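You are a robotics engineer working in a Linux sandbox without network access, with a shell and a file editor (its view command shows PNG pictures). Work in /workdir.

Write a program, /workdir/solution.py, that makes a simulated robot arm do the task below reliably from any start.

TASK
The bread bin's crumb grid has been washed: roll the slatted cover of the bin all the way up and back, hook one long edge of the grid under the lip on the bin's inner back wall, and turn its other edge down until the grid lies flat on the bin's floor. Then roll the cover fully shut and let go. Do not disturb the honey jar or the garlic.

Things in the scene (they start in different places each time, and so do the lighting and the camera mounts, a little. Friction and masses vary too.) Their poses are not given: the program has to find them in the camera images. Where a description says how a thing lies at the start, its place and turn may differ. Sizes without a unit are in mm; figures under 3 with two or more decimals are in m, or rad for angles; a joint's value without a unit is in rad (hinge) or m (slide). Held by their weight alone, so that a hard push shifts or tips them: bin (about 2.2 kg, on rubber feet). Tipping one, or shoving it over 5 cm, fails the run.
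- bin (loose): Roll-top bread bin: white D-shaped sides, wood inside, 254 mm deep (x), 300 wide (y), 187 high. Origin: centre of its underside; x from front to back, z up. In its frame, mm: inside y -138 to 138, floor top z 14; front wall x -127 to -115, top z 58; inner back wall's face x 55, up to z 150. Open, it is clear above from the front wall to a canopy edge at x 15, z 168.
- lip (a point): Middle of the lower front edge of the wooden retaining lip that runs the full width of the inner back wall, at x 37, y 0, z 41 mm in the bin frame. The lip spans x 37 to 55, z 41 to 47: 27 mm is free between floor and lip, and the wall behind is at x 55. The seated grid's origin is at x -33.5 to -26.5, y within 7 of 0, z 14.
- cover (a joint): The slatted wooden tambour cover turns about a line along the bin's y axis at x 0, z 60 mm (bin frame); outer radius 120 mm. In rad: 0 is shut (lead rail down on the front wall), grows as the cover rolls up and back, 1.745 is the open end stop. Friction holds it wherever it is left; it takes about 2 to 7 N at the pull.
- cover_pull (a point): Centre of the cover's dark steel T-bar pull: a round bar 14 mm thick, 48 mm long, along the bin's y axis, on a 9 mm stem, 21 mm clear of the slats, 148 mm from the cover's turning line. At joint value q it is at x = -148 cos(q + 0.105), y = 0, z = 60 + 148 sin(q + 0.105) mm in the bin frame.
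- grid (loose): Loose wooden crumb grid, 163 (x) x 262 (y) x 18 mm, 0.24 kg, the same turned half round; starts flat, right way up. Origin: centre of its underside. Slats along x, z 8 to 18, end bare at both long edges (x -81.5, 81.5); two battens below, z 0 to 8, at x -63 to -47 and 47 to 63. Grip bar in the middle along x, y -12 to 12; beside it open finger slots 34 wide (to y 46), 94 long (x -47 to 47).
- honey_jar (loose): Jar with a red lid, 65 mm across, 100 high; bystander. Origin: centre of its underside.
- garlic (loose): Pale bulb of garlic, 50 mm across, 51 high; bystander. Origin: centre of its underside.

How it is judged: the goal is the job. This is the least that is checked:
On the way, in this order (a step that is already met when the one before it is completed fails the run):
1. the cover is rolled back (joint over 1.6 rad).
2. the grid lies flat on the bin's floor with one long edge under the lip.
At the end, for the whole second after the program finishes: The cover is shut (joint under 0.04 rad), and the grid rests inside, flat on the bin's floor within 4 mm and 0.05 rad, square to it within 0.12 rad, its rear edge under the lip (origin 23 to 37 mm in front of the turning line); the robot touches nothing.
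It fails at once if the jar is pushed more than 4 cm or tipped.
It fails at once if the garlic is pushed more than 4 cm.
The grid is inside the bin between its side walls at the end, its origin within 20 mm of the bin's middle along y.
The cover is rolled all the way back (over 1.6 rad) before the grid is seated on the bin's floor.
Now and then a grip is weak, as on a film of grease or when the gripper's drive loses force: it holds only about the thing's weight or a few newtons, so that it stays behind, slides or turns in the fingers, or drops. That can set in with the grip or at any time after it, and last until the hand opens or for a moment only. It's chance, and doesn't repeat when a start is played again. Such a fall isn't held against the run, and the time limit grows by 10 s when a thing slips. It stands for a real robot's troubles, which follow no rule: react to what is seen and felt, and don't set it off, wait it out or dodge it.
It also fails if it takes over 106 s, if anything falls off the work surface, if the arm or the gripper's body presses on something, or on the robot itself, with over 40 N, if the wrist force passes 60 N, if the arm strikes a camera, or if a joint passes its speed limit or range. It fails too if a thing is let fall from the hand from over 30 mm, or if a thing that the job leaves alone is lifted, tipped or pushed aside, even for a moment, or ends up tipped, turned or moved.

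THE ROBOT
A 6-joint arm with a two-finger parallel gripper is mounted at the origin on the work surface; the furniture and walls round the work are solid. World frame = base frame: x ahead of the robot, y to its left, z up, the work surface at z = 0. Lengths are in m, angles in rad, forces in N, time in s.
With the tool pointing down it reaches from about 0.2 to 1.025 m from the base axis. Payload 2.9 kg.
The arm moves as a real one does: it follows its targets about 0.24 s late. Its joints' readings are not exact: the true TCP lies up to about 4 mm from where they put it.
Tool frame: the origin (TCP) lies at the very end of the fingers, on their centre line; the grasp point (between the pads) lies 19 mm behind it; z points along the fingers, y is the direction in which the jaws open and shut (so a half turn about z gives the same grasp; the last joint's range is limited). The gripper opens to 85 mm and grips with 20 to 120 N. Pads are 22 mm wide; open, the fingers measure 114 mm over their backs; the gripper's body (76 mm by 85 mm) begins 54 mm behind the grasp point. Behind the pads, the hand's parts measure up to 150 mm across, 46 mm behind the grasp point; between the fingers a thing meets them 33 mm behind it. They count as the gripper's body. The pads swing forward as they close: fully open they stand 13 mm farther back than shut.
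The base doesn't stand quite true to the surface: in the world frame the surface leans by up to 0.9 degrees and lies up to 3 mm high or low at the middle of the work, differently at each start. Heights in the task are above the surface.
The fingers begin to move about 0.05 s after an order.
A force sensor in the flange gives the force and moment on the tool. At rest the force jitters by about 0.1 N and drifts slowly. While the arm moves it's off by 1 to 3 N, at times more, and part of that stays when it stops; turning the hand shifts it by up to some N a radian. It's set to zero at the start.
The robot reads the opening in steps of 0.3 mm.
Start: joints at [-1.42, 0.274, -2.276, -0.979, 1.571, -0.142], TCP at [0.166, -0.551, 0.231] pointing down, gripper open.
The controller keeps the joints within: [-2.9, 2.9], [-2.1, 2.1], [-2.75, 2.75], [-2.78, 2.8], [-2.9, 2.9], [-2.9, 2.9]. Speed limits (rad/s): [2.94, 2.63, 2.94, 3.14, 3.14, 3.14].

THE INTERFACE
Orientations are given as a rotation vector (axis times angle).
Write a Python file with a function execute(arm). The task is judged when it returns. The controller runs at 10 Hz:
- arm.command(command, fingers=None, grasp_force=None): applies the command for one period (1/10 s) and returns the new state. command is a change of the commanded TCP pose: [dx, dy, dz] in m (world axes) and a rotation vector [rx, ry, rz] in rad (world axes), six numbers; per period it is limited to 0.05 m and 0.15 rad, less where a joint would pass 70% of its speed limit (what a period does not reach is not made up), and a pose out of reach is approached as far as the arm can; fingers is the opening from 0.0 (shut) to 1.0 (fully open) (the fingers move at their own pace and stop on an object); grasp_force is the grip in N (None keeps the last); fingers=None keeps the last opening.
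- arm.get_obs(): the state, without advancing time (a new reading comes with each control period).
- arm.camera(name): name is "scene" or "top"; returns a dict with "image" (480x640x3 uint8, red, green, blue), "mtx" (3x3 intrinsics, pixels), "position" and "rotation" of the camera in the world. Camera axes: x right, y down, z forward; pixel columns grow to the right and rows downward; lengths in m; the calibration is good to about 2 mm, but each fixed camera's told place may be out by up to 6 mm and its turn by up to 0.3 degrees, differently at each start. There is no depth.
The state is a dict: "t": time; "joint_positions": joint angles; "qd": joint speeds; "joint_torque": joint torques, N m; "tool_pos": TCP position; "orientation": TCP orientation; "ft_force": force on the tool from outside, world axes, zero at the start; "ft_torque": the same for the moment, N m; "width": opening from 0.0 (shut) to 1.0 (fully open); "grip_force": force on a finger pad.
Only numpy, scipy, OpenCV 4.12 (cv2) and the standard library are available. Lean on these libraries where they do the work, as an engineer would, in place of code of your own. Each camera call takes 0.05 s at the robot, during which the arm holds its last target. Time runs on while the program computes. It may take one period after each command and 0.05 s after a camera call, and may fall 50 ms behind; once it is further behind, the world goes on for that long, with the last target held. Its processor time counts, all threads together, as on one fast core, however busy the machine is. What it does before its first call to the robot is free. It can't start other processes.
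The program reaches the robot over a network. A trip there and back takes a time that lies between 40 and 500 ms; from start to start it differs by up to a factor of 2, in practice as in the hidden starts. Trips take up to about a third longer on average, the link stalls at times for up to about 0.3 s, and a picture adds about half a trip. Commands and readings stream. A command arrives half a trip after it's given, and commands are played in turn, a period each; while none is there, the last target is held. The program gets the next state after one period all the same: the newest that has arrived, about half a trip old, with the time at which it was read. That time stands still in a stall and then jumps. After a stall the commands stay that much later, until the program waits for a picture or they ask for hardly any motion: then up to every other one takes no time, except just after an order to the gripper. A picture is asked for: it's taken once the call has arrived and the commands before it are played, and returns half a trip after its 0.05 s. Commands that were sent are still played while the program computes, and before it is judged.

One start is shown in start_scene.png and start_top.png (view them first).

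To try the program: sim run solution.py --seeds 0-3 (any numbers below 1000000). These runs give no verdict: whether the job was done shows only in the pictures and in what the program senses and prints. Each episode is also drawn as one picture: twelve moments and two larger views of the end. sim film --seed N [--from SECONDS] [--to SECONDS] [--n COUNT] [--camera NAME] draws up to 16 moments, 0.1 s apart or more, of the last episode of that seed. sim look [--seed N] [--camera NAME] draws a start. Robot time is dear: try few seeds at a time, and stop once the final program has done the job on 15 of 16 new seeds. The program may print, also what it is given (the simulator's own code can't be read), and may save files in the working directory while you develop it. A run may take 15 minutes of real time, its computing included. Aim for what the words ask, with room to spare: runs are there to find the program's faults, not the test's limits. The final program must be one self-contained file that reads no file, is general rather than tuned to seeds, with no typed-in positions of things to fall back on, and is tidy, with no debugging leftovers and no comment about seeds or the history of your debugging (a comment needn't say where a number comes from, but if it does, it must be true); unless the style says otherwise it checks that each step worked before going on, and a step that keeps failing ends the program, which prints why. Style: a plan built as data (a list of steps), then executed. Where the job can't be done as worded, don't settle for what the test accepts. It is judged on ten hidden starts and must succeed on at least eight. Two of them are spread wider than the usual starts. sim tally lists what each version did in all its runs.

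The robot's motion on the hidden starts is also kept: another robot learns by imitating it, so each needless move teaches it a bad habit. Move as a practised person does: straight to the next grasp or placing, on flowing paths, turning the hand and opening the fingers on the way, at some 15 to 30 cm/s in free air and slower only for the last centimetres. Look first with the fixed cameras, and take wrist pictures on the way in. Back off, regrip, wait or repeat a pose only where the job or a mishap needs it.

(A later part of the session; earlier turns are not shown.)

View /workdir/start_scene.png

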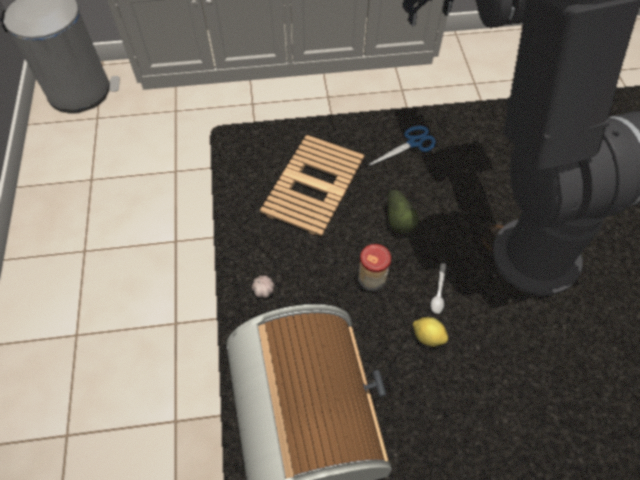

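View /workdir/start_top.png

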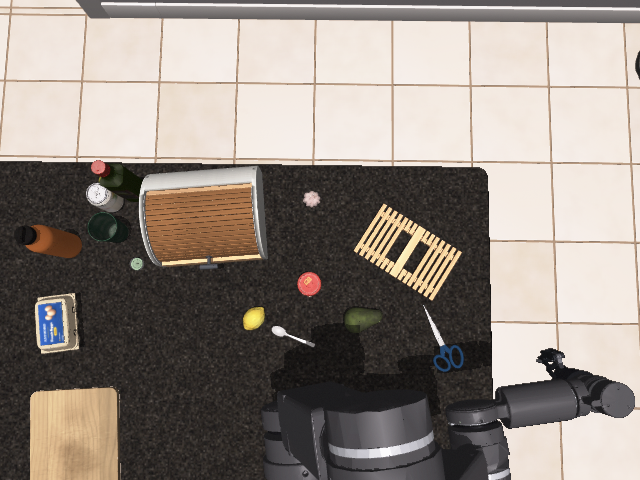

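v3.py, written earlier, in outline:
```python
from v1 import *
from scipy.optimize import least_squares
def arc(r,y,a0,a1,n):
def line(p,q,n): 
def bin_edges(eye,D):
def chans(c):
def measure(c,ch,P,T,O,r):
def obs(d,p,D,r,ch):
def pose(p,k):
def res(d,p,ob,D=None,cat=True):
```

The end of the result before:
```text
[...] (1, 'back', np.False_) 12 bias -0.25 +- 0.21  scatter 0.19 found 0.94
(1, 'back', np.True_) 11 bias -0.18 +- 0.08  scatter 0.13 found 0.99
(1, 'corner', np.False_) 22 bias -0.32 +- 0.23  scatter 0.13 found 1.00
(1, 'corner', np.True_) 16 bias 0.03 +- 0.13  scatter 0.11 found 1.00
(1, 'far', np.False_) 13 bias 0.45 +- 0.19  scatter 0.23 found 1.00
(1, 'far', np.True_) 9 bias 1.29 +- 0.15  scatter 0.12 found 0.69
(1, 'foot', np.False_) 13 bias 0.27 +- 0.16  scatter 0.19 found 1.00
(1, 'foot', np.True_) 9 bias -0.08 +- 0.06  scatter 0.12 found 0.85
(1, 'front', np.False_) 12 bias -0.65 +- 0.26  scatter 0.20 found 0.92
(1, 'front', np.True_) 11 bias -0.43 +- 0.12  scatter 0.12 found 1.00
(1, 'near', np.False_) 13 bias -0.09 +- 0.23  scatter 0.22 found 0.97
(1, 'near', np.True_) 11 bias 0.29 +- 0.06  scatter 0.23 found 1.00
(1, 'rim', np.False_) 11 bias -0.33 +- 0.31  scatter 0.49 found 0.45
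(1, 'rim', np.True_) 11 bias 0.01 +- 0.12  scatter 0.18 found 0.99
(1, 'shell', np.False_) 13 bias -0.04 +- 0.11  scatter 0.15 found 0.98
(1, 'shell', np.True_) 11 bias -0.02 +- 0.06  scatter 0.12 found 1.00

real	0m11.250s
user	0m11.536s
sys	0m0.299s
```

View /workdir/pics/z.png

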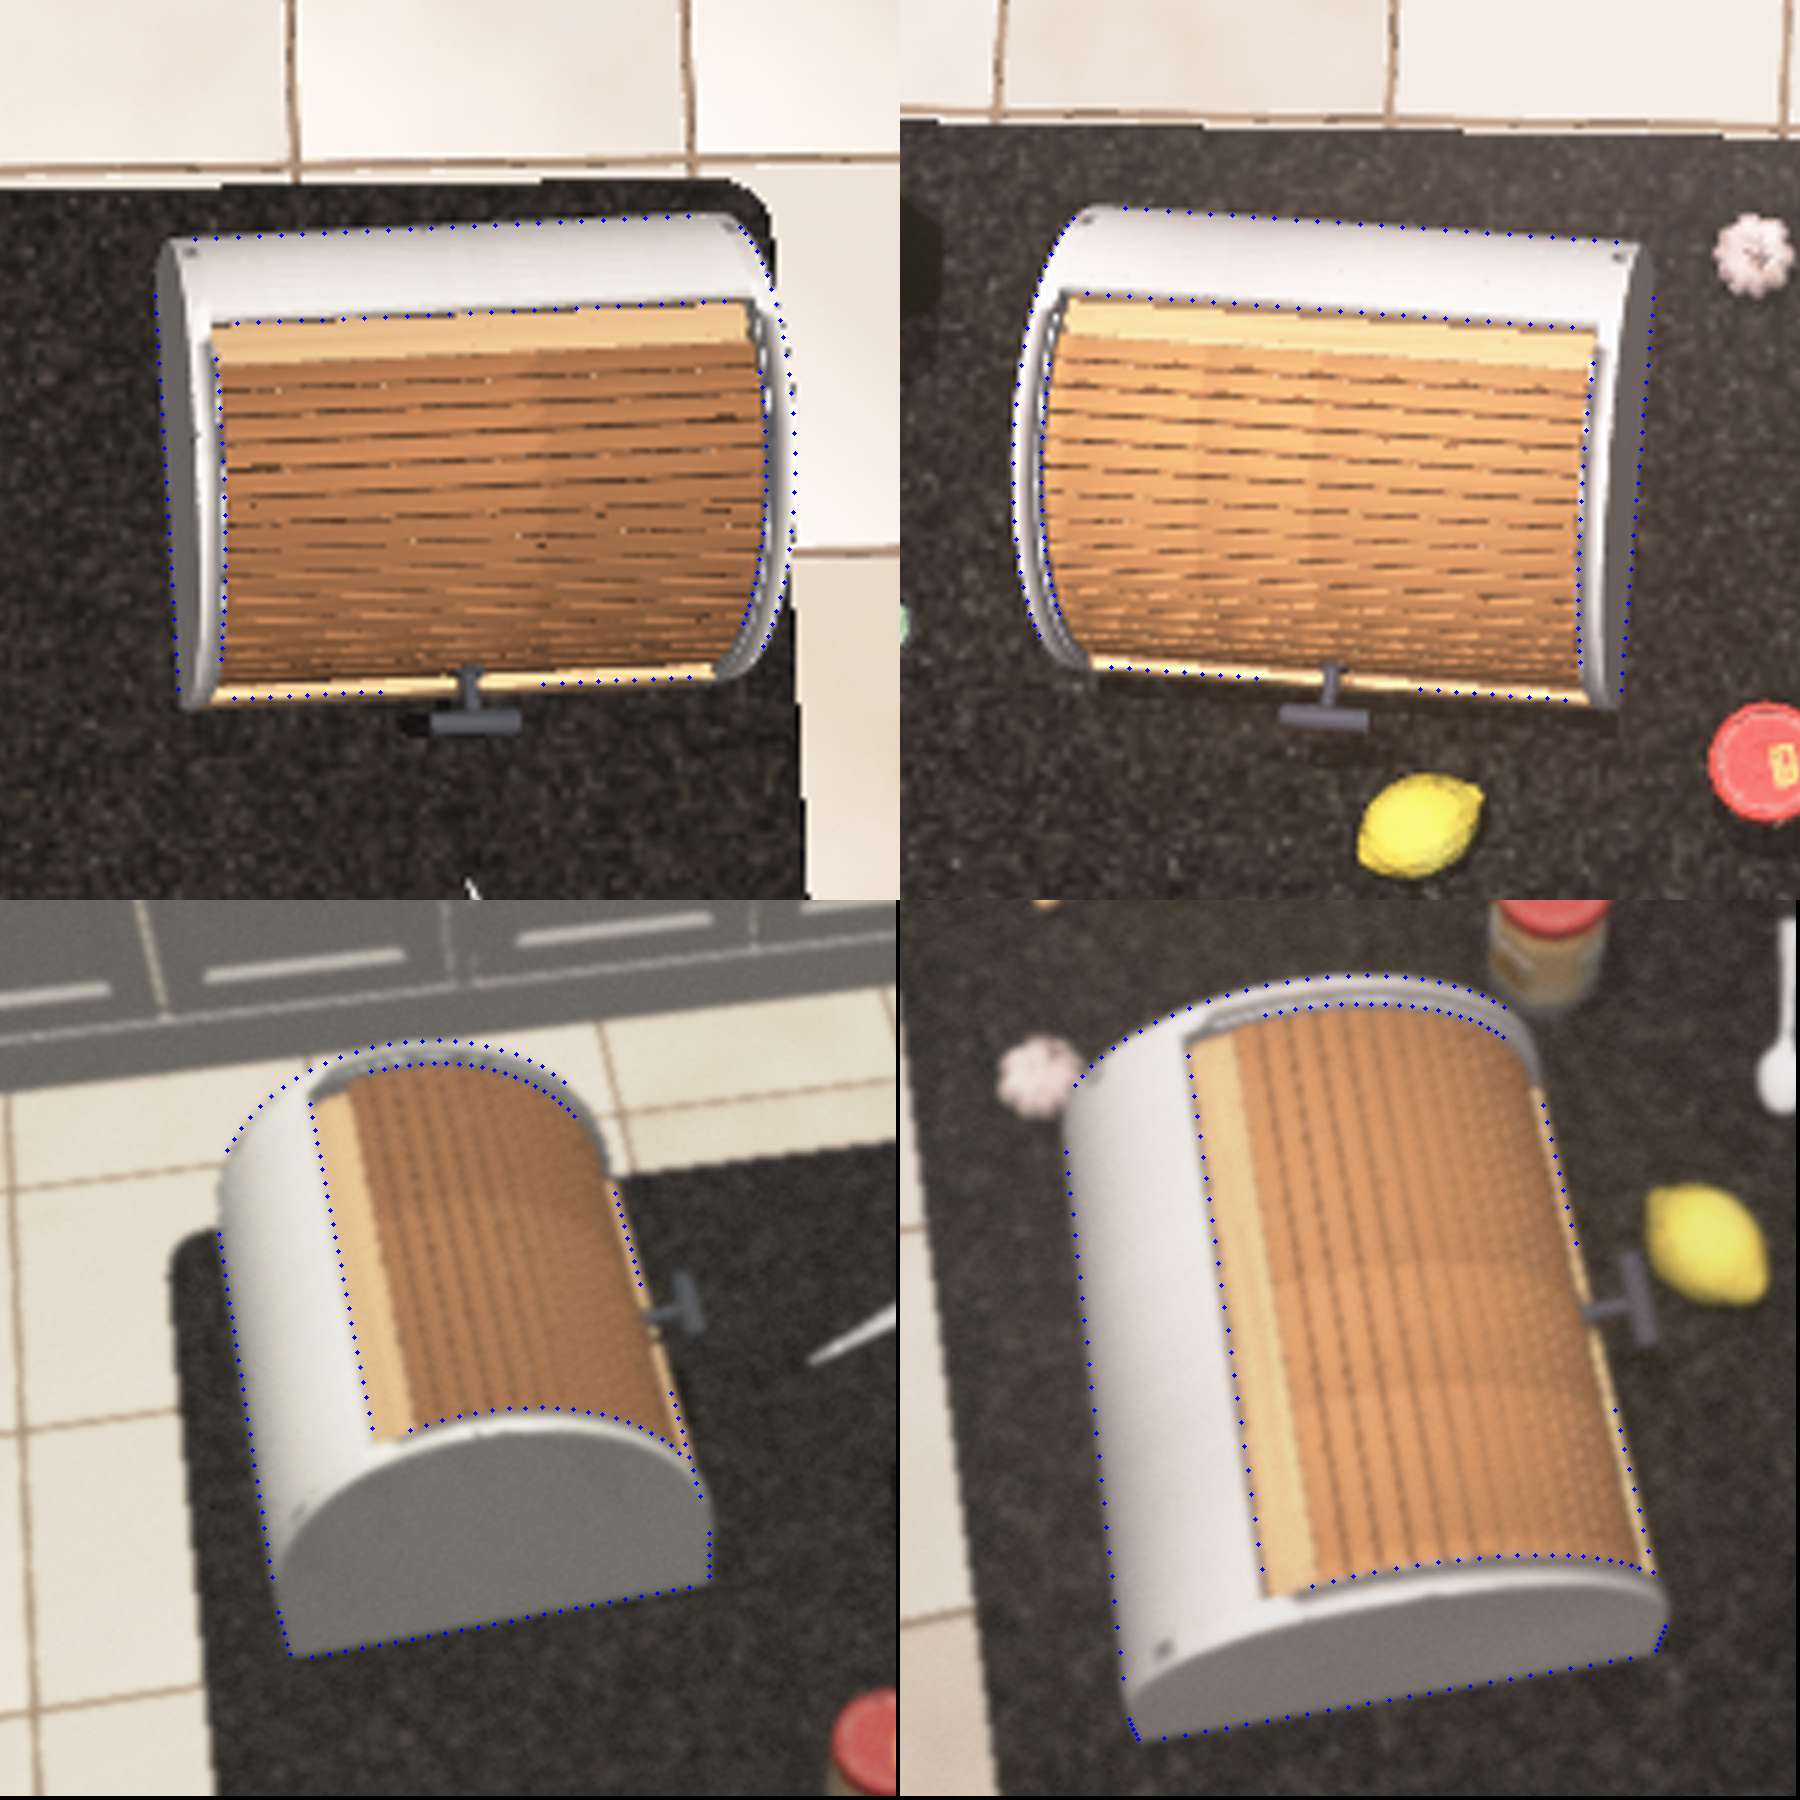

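```bash
cd /workdir; cat > v4.py <<'E'
from v3 import *
import v3
np.set_printoptions(precision=2,suppress=True,linewidth=170)
DIM=dict(R=127.,W=150.,Wf=135.,Rc=121.,Wn=135.,Rn=124.,sx=55.,sz=173.,fx=-127.,zb=2.,Rb=127.,Wb=150.,b0=0.,b1=0.,g0=0.,g1=0.,f0=0.,f1=0.,k0=0.,k1=0.)
def bin_edges(eye,D):
    E=[]
    for s in(-1,1):
        ey=np.array([0,s,0.])
        if eye[1]*s>170:
            P,T=line([-115,D['Wb']*s,D['zb']],[115,D['Wb']*s,D['zb']],24); E.append(('foot',P,T,ey-[0,0,1],0))
            steep=(eye[1]*s-138)/(eye[2]-180)
            if steep<.5: P,T,r=arc(D['Rn'],D['Wn']*s,.7,1.75,20); E.append(('near',P,T,ey,1))
            else:
              P,T,r=arc(127,138*s,.7,1.75,20); E.append(('near2',P,T,ey,1))
              for sx in(-1,1):
                P,T=line([D['Rb']*sx,D['Wb']*s,10],[D['Rb']*sx,D['Wb']*s,55],5)
                if eye[0]*sx<100: E.append(('corner',P,T,np.array([sx,0,0.]),0))
        elif eye[1]*s<130:
            P,T,r=arc(D['R'],D['W']*s,.4,2.7,30); k=((eye-P)*r).sum(1)>.4*np.linalg.norm(eye-P,axis=1); E.append(('rim',P[k],T[k],ey+r[k],0))
            P,T,r=arc(D['Rc'],D['Wf']*s,.7,1.7,20); E.append(('far',P,T,ey+r,1))
    P,T=line([D['sx'],-125,D['sz']],[D['sx'],125,D['sz']],24); E.append(('shell',P,T,np.array([1.,0,0]),1))
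    d=np.hypot(eye[0],eye[2]-60); a=np.arctan2(eye[2]-60,-eye[0])+np.arccos(127/d)
    p=np.array([-np.cos(a),0,np.sin(a)])*D['Rb']+[0,0,60] if a<np.pi else np.array([D['Rb'],0,60.])
    P,T=line(p-[0,135,0],p+[0,135,0],24); E.append(('back',P,T,np.array([1.,0,0]),0))
    P,T=line([D['fx'],-125,58],[D['fx'],125,58],26); k=abs(P[:,1])>35; E.append(('front',P[k],T[k],np.array([-1.,0,0]),0))
    return E
def grid_edges(eye,D):
    E=[]
    for s in(-1,1):
        for y,o,nm in [(12,1,'bar'),(46,-1,'slot'),(131,1,'outer')]+[(58.5+18.125*i,1,'slat') for i in range(4)]+[(64.125+18.125*i,-1,'slat') for i in range(4)]:
            P,T=line([-38,y*s,18],[38,y*s,18],6); near=(eye[1]-y*s)*o*s>0
            E.append((nm+('N' if near else 'F'),P,T,np.array([0,o*s,0.]),0))
        ys=np.r_[-5,5,52.25+18.125*np.arange(5),-52.25-18.125*np.arange(5)]
        P=np.stack([0*ys+81.5*s,ys,0*ys+18],1); E.append(('end'+('N' if eye[0]*s>81 else 'F'),P,np.tile([0,1.,0],(len(P),1)),np.array([s,0,0.]),0))
    return E
# p: cam0(6) cam1(6) h sx sy bin(3) grid(3)
SIG=np.r_[[.003]*3,[.0025]*3,[.003]*3,[.0025]*3,.002,.007,.007]
def camof(d,p,k,D):
    c=dict(d[('top','scene')[k]]); c['position']=c['position']+p[6*k:6*k+3]
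    c['rotation']=(Rot.from_rotvec(p[6*k+3:6*k+6])*Rot.from_rotvec(c['rotation'])).as_rotvec()
    c['mtx']=c['mtx'].copy(); c['mtx'][[0,1],[0,1]]*=1+D['f%d'%k]*1e-3
    return c
def poseof(p,j):
    x,y,a=p[15+3*j:18+3*j]
    return Rot.from_rotvec([p[14],-p[13],0]).as_matrix()@Rz(a),np.array([x,y,p[12]+p[13]*(x-.5)+p[14]*y])
def obs(d,p,D,r,ch,outer=False):
    out=[]
    for k in(0,1):
        c=camof(d,p,k,D)
        for j,f in enumerate((bin_edges,grid_edges)):
            R,t=poseof(p,j); eye=(c['position']-t)@R*1000
            for i,(name,P,T,O,h) in enumerate(f(eye,D)):
                if j and outer and name[:4]=='slat': continue
                uv,n,ok=measure(c,ch[k][h],P/1000@R.T+t,T@R.T,O@R.T,r)
                out.append((k,j,i,name,uv,n,ok,eye,P,h))
    return out
def res(d,p,ob,D,redo=False,cat=True):
    C=[camof(d,p,k,D) for k in(0,1)]; PS=[poseof(p,j) for j in(0,1)]; o=[];M={}
    for k,j,i,name,uv,n,ok,eye,P,h in ob:
        if redo and j==0:
            if k not in M: M[k]=bin_edges(eye,D)
            if len(M[k][i][1])==len(P): P=M[k][i][1]
        R,t=PS[j]; q=proj(C[k],P/1000@R.T+t); e=q-C[k]['mtx'][:2,2]; q=q+e*(e**2).sum(1)[:,None]/500**2*D['k%d'%k]*1e-3
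        o.append((((q-uv)*n).sum(1)+(D[('b','g')[j]+str(k)] if h==0 else 0))[ok]*(.3 if name[-1]=='N' and k else 1))
    return np.concatenate(o) if cat else o
def jac(f,x,e):
    r=f(x); return r,np.stack([(f(x+e*u)-r)/e for u in np.eye(len(x))],1)
W=1/.5
def step(d,p,ob,D,sc):
    r,J=jac(lambda p:res(d,p,ob,D),p,1e-6); w=W/np.sqrt(1+(r/sc)**2)*(.3/sc)
    A=np.vstack([J*w[:,None],np.eye(21)[:15]/SIG[:,None]]); b=np.r_[r*w,p[:15]/SIG]
    return A,b,w
if __name__=='__main__':
    ds=[load(s) for s in range(24)]; chs=[[chans(d['top']),chans(d['scene'])] for d in ds]; ps=[]
    for d,ch in zip(ds,chs):
        b,g=coarse(d['top']); p=np.r_[np.zeros(15),b[1:],g[1:]]
        for r in(8,6,4,2,1.5):
            ob=obs(d,p,DIM,r,ch,r>3)
            for it in range(2): A,b,w=step(d,p,ob,DIM,r/5); p=p-np.linalg.lstsq(A,b)[0]
        ps.append(p)
    import sys
    keys=[k for k in DIM if k not in sys.argv[1:]]; x0=np.array([DIM[k] for k in keys]); 
    for it in range(5):
        x=np.array([DIM[k] for k in keys]); pr=np.array([.3 if k[0] in 'bg' else 5 if k[0] in 'k' or k in('f0','f1') else .3 if k in('R','W','Rb','Wb','fx') else 1.5 for k in keys])/3
        H=np.diag(1/pr**2); g=(x-x0)/pr**2; st={}
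        for s,(d,ch) in enumerate(zip(ds,chs)):
            p=ps[s]; ob=obs(d,p,DIM,1.5,ch)
            for _ in range(2): A,b,w=step(d,p,ob,DIM,.3); p=p-np.linalg.lstsq(A,b)[0]
            ps[s]=p; A,b,w=step(d,p,ob,DIM,.3)
            _,Jd=jac(lambda x:res(d,p,ob,{**DIM,**dict(zip(keys,x))},True),x,1e-3); Jd=np.vstack([Jd*w[:,None],np.zeros((15,len(x)))])
            Jd=Jd-A@np.linalg.lstsq(A,Jd)[0]; H+=Jd.T@Jd; g+=Jd.T@b
            for o,r in zip(ob,res(d,p,ob,DIM,cat=False)):
                if len(r)>3: st.setdefault((o[0],o[3],int(p[16]>0)),[]).append((np.median(r),r.std(),o[6].mean()))
        x=x-np.linalg.solve(H,g); DIM.update(zip(keys,x))
    print({k:round(float(v),2) for k,v in DIM.items()})
    for k in sorted(st): a=np.array(st[k]); print(k,len(a),'bias %.2f +- %.2f  scatter %.2f found %.2f'%(a[:,0].mean(),a[:,0].std(),a[:,1].mean(),a[:,2].mean()))
    ps=np.array(ps); print(ps[:,:15]*1000); print(ps[:,:15].mean(0)*1000,ps[:,:15].std(0)*1000)
    pickle.dump(ps,open('data/ps.pkl','wb'))
E
time OMP_NUM_THREADS=1 python3 v4.py
```

```text
{'R': 126.87, 'W': 149.93, 'Wf': 135.54, 'Rc': 119.15, 'Wn': 135.41, 'Rn': 123.85, 'sx': 56.07, 'sz': 171.78, 'fx': -127.2, 'zb': 4.62, 'Rb': 127.14, 'Wb': 149.81, 'b0': -0.08, 'b1': 0.07, 'g0': -0.14, 'g1': -0.03, 'f0': -0.96, 'f1': -0.15, 'k0': -0.23, 'k1': -2.17}
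(0, 'back', 0) 13 bias -0.06 +- 0.07  scatter 0.11 found 1.00
(0, 'back', 1) 11 bias -0.01 +- 0.08  scatter 0.13 found 0.98
(0, 'barF', 0) 14 bias -0.01 +- 0.05  scatter 0.07 found 1.00
(0, 'barF', 1) 11 bias -0.01 +- 0.05  scatter 0.06 found 1.00
(0, 'barN', 0) 12 bias -0.04 +- 0.06  scatter 0.05 found 1.00
(0, 'barN', 1) 11 bias -0.02 +- 0.05  scatter 0.06 found 1.00
(0, 'endF', 0) 14 bias -0.01 +- 0.04  scatter 0.08 found 1.00
(0, 'endF', 1) 12 bias 0.03 +- 0.05  scatter 0.09 found 1.00
(0, 'endN', 0) 12 bias -0.04 +- 0.05  scatter 0.08 found 1.00
(0, 'endN', 1) 10 bias 0.01 +- 0.07  scatter 0.07 found 1.00
(0, 'far', 0) 13 bias 0.02 +- 0.25  scatter 0.12 found 0.98
(0, 'far', 1) 11 bias -0.03 +- 0.05  scatter 0.13 found 1.00
(0, 'foot', 0) 11 bias 0.06 +- 0.34  scatter 0.16 found 0.83
(0, 'foot', 1) 11 bias 0.02 +- 0.06  scatter 0.09 found 1.00
(0, 'front', 0) 13 bias -0.02 +- 0.16  scatter 0.16 found 0.97
(0, 'front', 1) 11 bias 0.04 +- 0.07  scatter 0.10 found 1.00
(0, 'near', 0) 12 bias -0.04 +- 0.06  scatter 0.10 found 1.00
(0, 'near', 1) 11 bias 0.05 +- 0.07  scatter 0.11 found 1.00
(0, 'outerF', 0) 18 bias -0.02 +- 0.06  scatter 0.06 found 1.00
(0, 'outerF', 1) 14 bias -0.01 +- 0.05  scatter 0.06 found 1.00
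(0, 'outerN', 0) 8 bias -0.04 +- 0.04  scatter 0.06 found 1.00
(0, 'outerN', 1) 8 bias 0.05 +- 0.08  scatter 0.06 found 1.00
(0, 'rim', 0) 13 bias 0.20 +- 0.26  scatter 0.19 found 0.79
(0, 'rim', 1) 11 bias 0.03 +- 0.05  scatter 0.13 found 1.00
(0, 'shell', 0) 13 bias 0.19 +- 0.32  scatter 0.18 found 0.99
(0, 'shell', 1) 11 bias 0.15 +- 0.36  scatter 0.18 found 0.94
(0, 'slatF', 0) 104 bias 0.01 +- 0.05  scatter 0.06 found 1.00
(0, 'slatF', 1) 88 bias 0.01 +- 0.05  scatter 0.06 found 1.00
(0, 'slatN', 0) 104 bias 0.00 +- 0.06  scatter 0.06 found 1.00
(0, 'slatN', 1) 88 bias 0.01 +- 0.06  scatter 0.05 found 1.00
(0, 'slotF', 0) 11 bias 0.01 +- 0.05  scatter 0.07 found 1.00
(0, 'slotF', 1) 10 bias 0.01 +- 0.04  scatter 0.06 found 1.00
(0, 'slotN', 0) 15 bias -0.01 +- 0.07  scatter 0.06 found 1.00
(0, 'slotN', 1) 12 bias -0.02 +- 0.06  scatter 0.05 found 1.00
(1, 'back', 0) 11 bias -0.05 +- 0.16  scatter 0.15 found 0.93
(1, 'back', 1) 11 bias 0.01 +- 0.11  scatter 0.13 found 0.99
(1, 'barF', 0) 13 bias -0.19 +- 0.09  scatter 0.06 found 1.00
(1, 'barF', 1) 11 bias -0.51 +- 0.22  scatter 0.07 found 1.00
(1, 'barN', 0) 13 bias -0.09 +- 0.02  scatter 0.02 found 1.00
(1, 'barN', 1) 11 bias -0.14 +- 0.11  scatter 0.04 found 1.00
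(1, 'corner', 0) 23 bias 0.10 +- 0.19  scatter 0.13 found 1.00
(1, 'endF', 0) 16 bias -0.05 +- 0.07  scatter 0.09 found 0.96
(1, 'endF', 1) 12 bias -0.11 +- 0.13  scatter 0.08 found 1.00
(1, 'endN', 0) 10 bias -0.12 +- 0.03  scatter 0.03 found 0.93
(1, 'endN', 1) 10 bias -0.19 +- 0.07  scatter 0.03 found 0.97
(1, 'far', 0) 13 bias 0.04 +- 0.07  scatter 0.09 found 1.00
(1, 'far', 1) 11 bias 0.06 +- 0.16  scatter 0.09 found 1.00
(1, 'foot', 0) 13 bias 0.06 +- 0.08  scatter 0.10 found 1.00
(1, 'foot', 1) 9 bias 0.02 +- 0.05  scatter 0.12 found 0.85
(1, 'front', 0) 13 bias -0.15 +- 0.25  scatter 0.20 found 0.90
(1, 'front', 1) 11 bias -0.07 +- 0.13  scatter 0.11 found 1.00
(1, 'near', 1) 11 bias 0.01 +- 0.11  scatter 0.13 found 1.00
(1, 'near2', 0) 13 bias 0.06 +- 0.09  scatter 0.07 found 1.00
(1, 'outerF', 0) 17 bias -0.15 +- 0.08  scatter 0.07 found 1.00
(1, 'outerF', 1) 11 bias -0.57 +- 0.27  scatter 0.07 found 1.00
(1, 'outerN', 0) 7 bias -0.05 +- 0.02  scatter 0.01 found 1.00
(1, 'outerN', 1) 11 bias -0.14 +- 0.09  scatter 0.03 found 1.00
(1, 'rim', 0) 10 bias 0.00 +- 0.25  scatter 0.44 found 0.55
(1, 'rim', 1) 11 bias -0.05 +- 0.06  scatter 0.18 found 1.00
(1, 'shell', 0) 13 bias -0.08 +- 0.25  scatter 0.16 found 0.99
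(1, 'shell', 1) 11 bias -0.04 +- 0.07  scatter 0.12 found 1.00
(1, 'slatF', 0) 99 bias 0.08 +- 0.11  scatter 0.05 found 0.99
(1, 'slatF', 1) 88 bias 0.12 +- 0.07  scatter 0.08 found 1.00
(1, 'slatN', 0) 101 bias -0.01 +- 0.02  scatter 0.01 found 1.00
(1, 'slatN', 1) 88 bias 0.11 +- 0.04  scatter 0.02 found 1.00
(1, 'slotF', 0) 12 bias -0.21 +- 0.06  scatter 0.08 found 1.00
(1, 'slotF', 1) 11 bias -0.51 +- 0.18  scatter 0.08 found 1.00
(1, 'slotN', 0) 14 bias -0.10 +- 0.03  scatter 0.02 found 1.00
(1, 'slotN', 1) 11 bias -0.14 +- 0.09  scatter 0.04 found 1.00
[[ -2.59  -0.86  -2.37   1.15   2.44   1.74   2.57   0.9   -1.85  -1.99  -2.14  -0.83   1.87  -3.05  10.97]
 [  4.07  -1.68   1.71  -1.46  -0.8    0.24  -4.03   1.66   2.32  -0.35  -1.51  -2.33  -1.79 -11.65   4.14]
 [ -2.07   0.7   -2.58   0.25   1.51   2.06   2.06  -0.72   4.33  -3.48   0.04  -1.03  -0.78   3.84  12.16]
 [  1.82   0.89   1.25   1.32   0.43  -0.4   -1.83  -0.89  -0.62  -1.04  -0.17  -0.22  -0.28   6.46   1.44]
 [  0.92  -0.63   2.88   0.52  -0.76   3.09  -0.94   0.62  -4.23   1.43  -1.83  -3.63   0.6  -13.83  -1.75]
 [  1.27   0.38   4.76  -1.24  -0.83   2.73  -1.26  -0.41  -2.45   0.87  -0.75  -3.21  -1.03  -3.64  12.52]
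 [  1.42   0.74  -2.32   1.16  -1.45   0.55  -1.49  -0.73  -2.68  -0.25  -0.32  -1.08   2.22 -12.41   2.29]
 [  0.12   0.27  -0.6    0.02   2.87  -2.42  -0.11  -0.27   0.24  -1.56  -1.66   2.42   0.16   8.93  11.61]
 [  3.42   0.52  -1.     0.28  -0.87   0.93  -3.44  -0.52   0.24  -0.05  -1.47  -2.32   0.34 -14.33  -1.98]
 [ -2.57  -0.54   1.16   1.73   1.41   2.1    2.59   0.55   0.55  -1.58  -2.35  -1.05  -0.76 -10.79  -3.81]
 [ -0.59   0.86   0.59   0.29  -0.91   0.9    0.58  -0.85  -1.39  -0.77  -0.22  -0.48   0.36  -8.64   9.95]
 [  1.31  -1.97   2.22   1.37   0.01  -0.41  -1.33   1.98   0.51  -1.44   0.49  -0.57  -1.21   8.02  -3.63]
 [  0.1   -0.56   0.68  -1.23   0.86   0.91  -0.1    0.56  -0.16   1.97   0.16  -1.07  -0.23   8.99  -6.09]
 [ -1.73  -0.44  -0.5    0.38   1.22  -0.17   1.73   0.45  -1.52  -0.41  -1.36   0.85   0.9   -3.43   4.36]
 [ -1.34  -2.64  -0.78   1.23  -2.37  -1.74   1.34   2.64   0.84  -1.6    3.54   1.76  -0.03   5.72  -4.05]
 [ -0.23  -1.82  -0.05  -0.98   0.28  -2.35   0.25   1.76   4.14  -2.77  -0.45   2.11  -1.82  -3.43  13.18]
 [  2.45   1.96  -2.42   2.99  -0.58  -1.45  -2.46  -1.96   1.85  -2.7   -0.06   0.82   0.26  -4.6   -5.34]
 [  1.86  -0.92   0.27   0.33  -1.88   1.49  -1.84   0.94  -2.09  -1.2    2.17  -2.46   0.81   6.43  12.2 ]
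 [  0.36  -1.76   3.43  -0.7    1.1   -2.35  -0.41   1.74   0.86  -0.36  -0.07   1.78  -1.91  12.11   3.56]
 [ -2.05  -1.39   3.15  -2.01   1.93   0.23   2.03   1.38  -1.21   1.38  -0.82   0.35  -0.86   9.62   7.3 ]
 [ -0.06  -0.46  -1.48   2.81  -0.94  -3.46   0.08   0.43  -2.38  -1.04   1.79   3.41   1.72   6.23  -7.12]
 [ -0.81  -2.56  -3.84   0.51   0.25   1.77   0.76   2.55  -1.92  -0.14  -0.84  -1.92   2.56  -8.36  -1.35]
 [ -0.14   2.33  -0.06   0.1    2.16   0.14   0.16  -2.32   2.95  -0.36  -2.96   0.34  -1.28  -7.84  -3.73]
 [ -0.98  -0.17  -1.95   2.37   1.69   2.79   0.99   0.16   0.21  -2.01  -0.29  -2.4    0.77   7.16  -4.03]]
[ 0.17 -0.41  0.09  0.47  0.28  0.29 -0.17  0.4  -0.14 -0.81 -0.46 -0.45  0.02 -0.94  2.62] [1.77 1.29 2.15 1.29 1.41 1.79 1.77 1.29 2.13 1.33 1.43 1.83 1.24 8.51 6.85]

real	0m54.873s
user	0m54.227s
sys	0m0.413s
```

```bash
cd /workdir; cat > v5.py <<'E'
from v4 import *
ps=pickle.load(open('data/ps.pkl','rb'))
def samp(im,uv): 
    sh=uv.shape[:-1]; return cv2.remap(im,uv.reshape(sh[0],-1,2).astype(np.float32),None,cv2.INTER_LINEAR).reshape(*sh,-1)
qs=np.arange(-.1,1.85,.005)
def pullscore(c,R,t):
    im=c['image'].astype(np.float32)
    eye=(c['position']-t)@R
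    C=np.stack([-.148*np.cos(qs+.105),0*qs,.06+.148*np.sin(qs+.105)],1)
    a=np.cross(eye-C,[0,1,0]); a/=np.linalg.norm(a,axis=1)[:,None]
    def col(uv):
        uv=np.array(uv)/1000
        return samp(im,proj(c,(C[:,None]+a[:,None]*uv[None,:,:1]+uv[None,:,1:]*np.array([0,1,0]))@R.T+t))
    ys=[-19,-14,-9,9,14,19]
    ins=[[o*4.5,y] for o in(-1,1) for y in ys]+[[o,y*21] for y in(-1,1) for o in(-3,0,3)]
    out=[[o*9.5,y] for o in(-1,1) for y in ys]+[[o,y*27] for y in(-1,1) for o in(-3,0,3)]
    I,O=col(ins),col(out)
    def steel(c):
        return (c[...,2]-c[...,0])/(c.mean(-1)+30)
    blue=np.tanh((steel(I)-steel(O))/.12)
    e=np.tanh(np.linalg.norm(I-O,axis=-1)/40)
    return (blue*e).mean(1)*np.clip(1+(steel(I).mean(1))/.15,0,1)
rows=[]
for s in range(24):
    d=load(s);p=ps[s];R,t=poseof(p,0); sc=[];tl=[]
    for k in(0,1):
        c=camof(d,p,k,DIM); sc.append(pullscore(c,R,t))
        A=np.arange(1.65,2.0,.002); P=np.stack(np.broadcast_arrays(-.12*np.cos(A)[:,None],np.linspace(-.1,.1,40)[None],.06+.12*np.sin(A)[:,None]),-1)
        v=samp(c['image'].astype(np.float32),proj(c,P@R.T+t)).mean(1)[:,1]; g=v[14:]-v[:-14]; tl+=[A[7+g.argmax()],g.max()]
    S=sc[0]+sc[1]; i=S.argmax(); w=np.clip(S-.7*S.max(),0,None)*(abs(qs-qs[i])<.1); q=(w*qs).sum()/w.sum()
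    print(s,'q %.3f  top %.3f scene %.3f  score %.2f %.2f second %.2f'%(q,qs[sc[0].argmax()],qs[sc[1].argmax()],sc[0][i],sc[1][i],S[abs(qs-q)>.25].max()),np.round(tl,2),'%.3f'%(tl[0]-q))
E
python3 v5.py
```

```text
0 q 0.370  top 0.380 scene 0.370  score 0.80 0.44 second 0.01 [ 1.73 31.8   1.73 15.14] 1.362
1 q 0.037  top 0.030 scene 0.055  score 0.78 0.35 second 0.13 [ 1.83 58.31  1.82 39.9 ] 1.789
2 q 0.268  top 0.280 scene 0.255  score 0.86 0.52 second 0.14 [ 1.74 38.04  1.74 17.18] 1.470
3 q 0.045  top 0.040 scene 0.050  score 0.71 0.34 second 0.16 [ 1.85 58.97  1.85 38.98] 1.805
4 q 0.226  top 0.220 scene 0.225  score 0.81 0.43 second 0.09 [ 1.69 50.21  1.7  23.25] 1.468
5 q 0.391  top 0.390 scene 0.390  score 0.71 0.39 second 0.18 [ 1.75 38.49  1.76 10.75] 1.361
6 q 0.055  top 0.050 scene 0.080  score 0.74 0.48 second 0.08 [ 1.86 41.04  1.86 32.71] 1.801
7 q 0.195  top 0.210 scene 0.210  score 0.81 0.39 second 0.16 [ 1.99 38.09  1.99 25.8 ] 1.791
8 q 0.188  top 0.175 scene 0.210  score 0.58 0.21 second 0.01 [ 1.66 44.4   1.99 41.68] 1.476
9 q 0.193  top 0.180 scene 0.205  score 0.82 0.38 second 0.09 [ 1.98 49.62  1.97 39.03] 1.787
10 q 0.378  top 0.380 scene 0.370  score 0.53 0.40 second 0.00 [ 1.74 24.12  1.74 14.55] 1.364
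11 q 0.266  top 0.260 scene 0.230  score 0.77 0.34 second 0.11 [ 1.73 36.01  1.74 13.92] 1.468
12 q 0.338  top 0.345 scene 0.375  score 0.90 0.28 second 0.10 [ 1.7  37.75  1.71  9.88] 1.360
13 q 0.394  top 0.395 scene 0.410  score 0.91 0.49 second 0.08 [ 1.75 22.72  1.76  9.06] 1.360
14 q 0.234  top 0.245 scene 0.255  score 0.68 0.19 second 0.01 [ 1.7  25.7   1.72  8.96] 1.464
15 q 0.378  top 0.380 scene 0.375  score 0.42 0.51 second 0.05 [ 1.75 32.96  1.75 14.45] 1.368
16 q 0.311  top 0.315 scene 0.320  score 0.83 0.27 second 0.05 [ 1.68 53.02  1.68 15.48] 1.367
17 q 0.029  top 0.035 scene 0.055  score 0.39 0.35 second 0.10 [ 1.82 57.18  1.82 46.81] 1.789
18 q 0.054  top 0.055 scene 0.060  score 0.73 0.24 second 0.12 [ 1.86 29.79  1.86 17.13] 1.810
19 q 0.362  top 0.365 scene 0.365  score 0.85 0.37 second 0.07 [ 1.72 36.79  1.73 10.81] 1.362
20 q 0.163  top 0.165 scene 0.175  score 0.45 0.24 second 0.14 [ 1.99 25.46  1.99 14.03] 1.823
21 q 0.273  top 0.270 scene 0.290  score 0.76 0.56 second 0.01 [ 1.75 33.6   1.75 22.58] 1.477
22 q 0.228  top 0.245 scene 0.245  score 0.85 0.28 second 0.03 [ 1.7  42.13  1.71  8.52] 1.470
23 q 0.197  top 0.205 scene 0.180  score 0.74 0.40 second 0.09 [ 1.67 29.19  1.99 24.16] 1.471
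```

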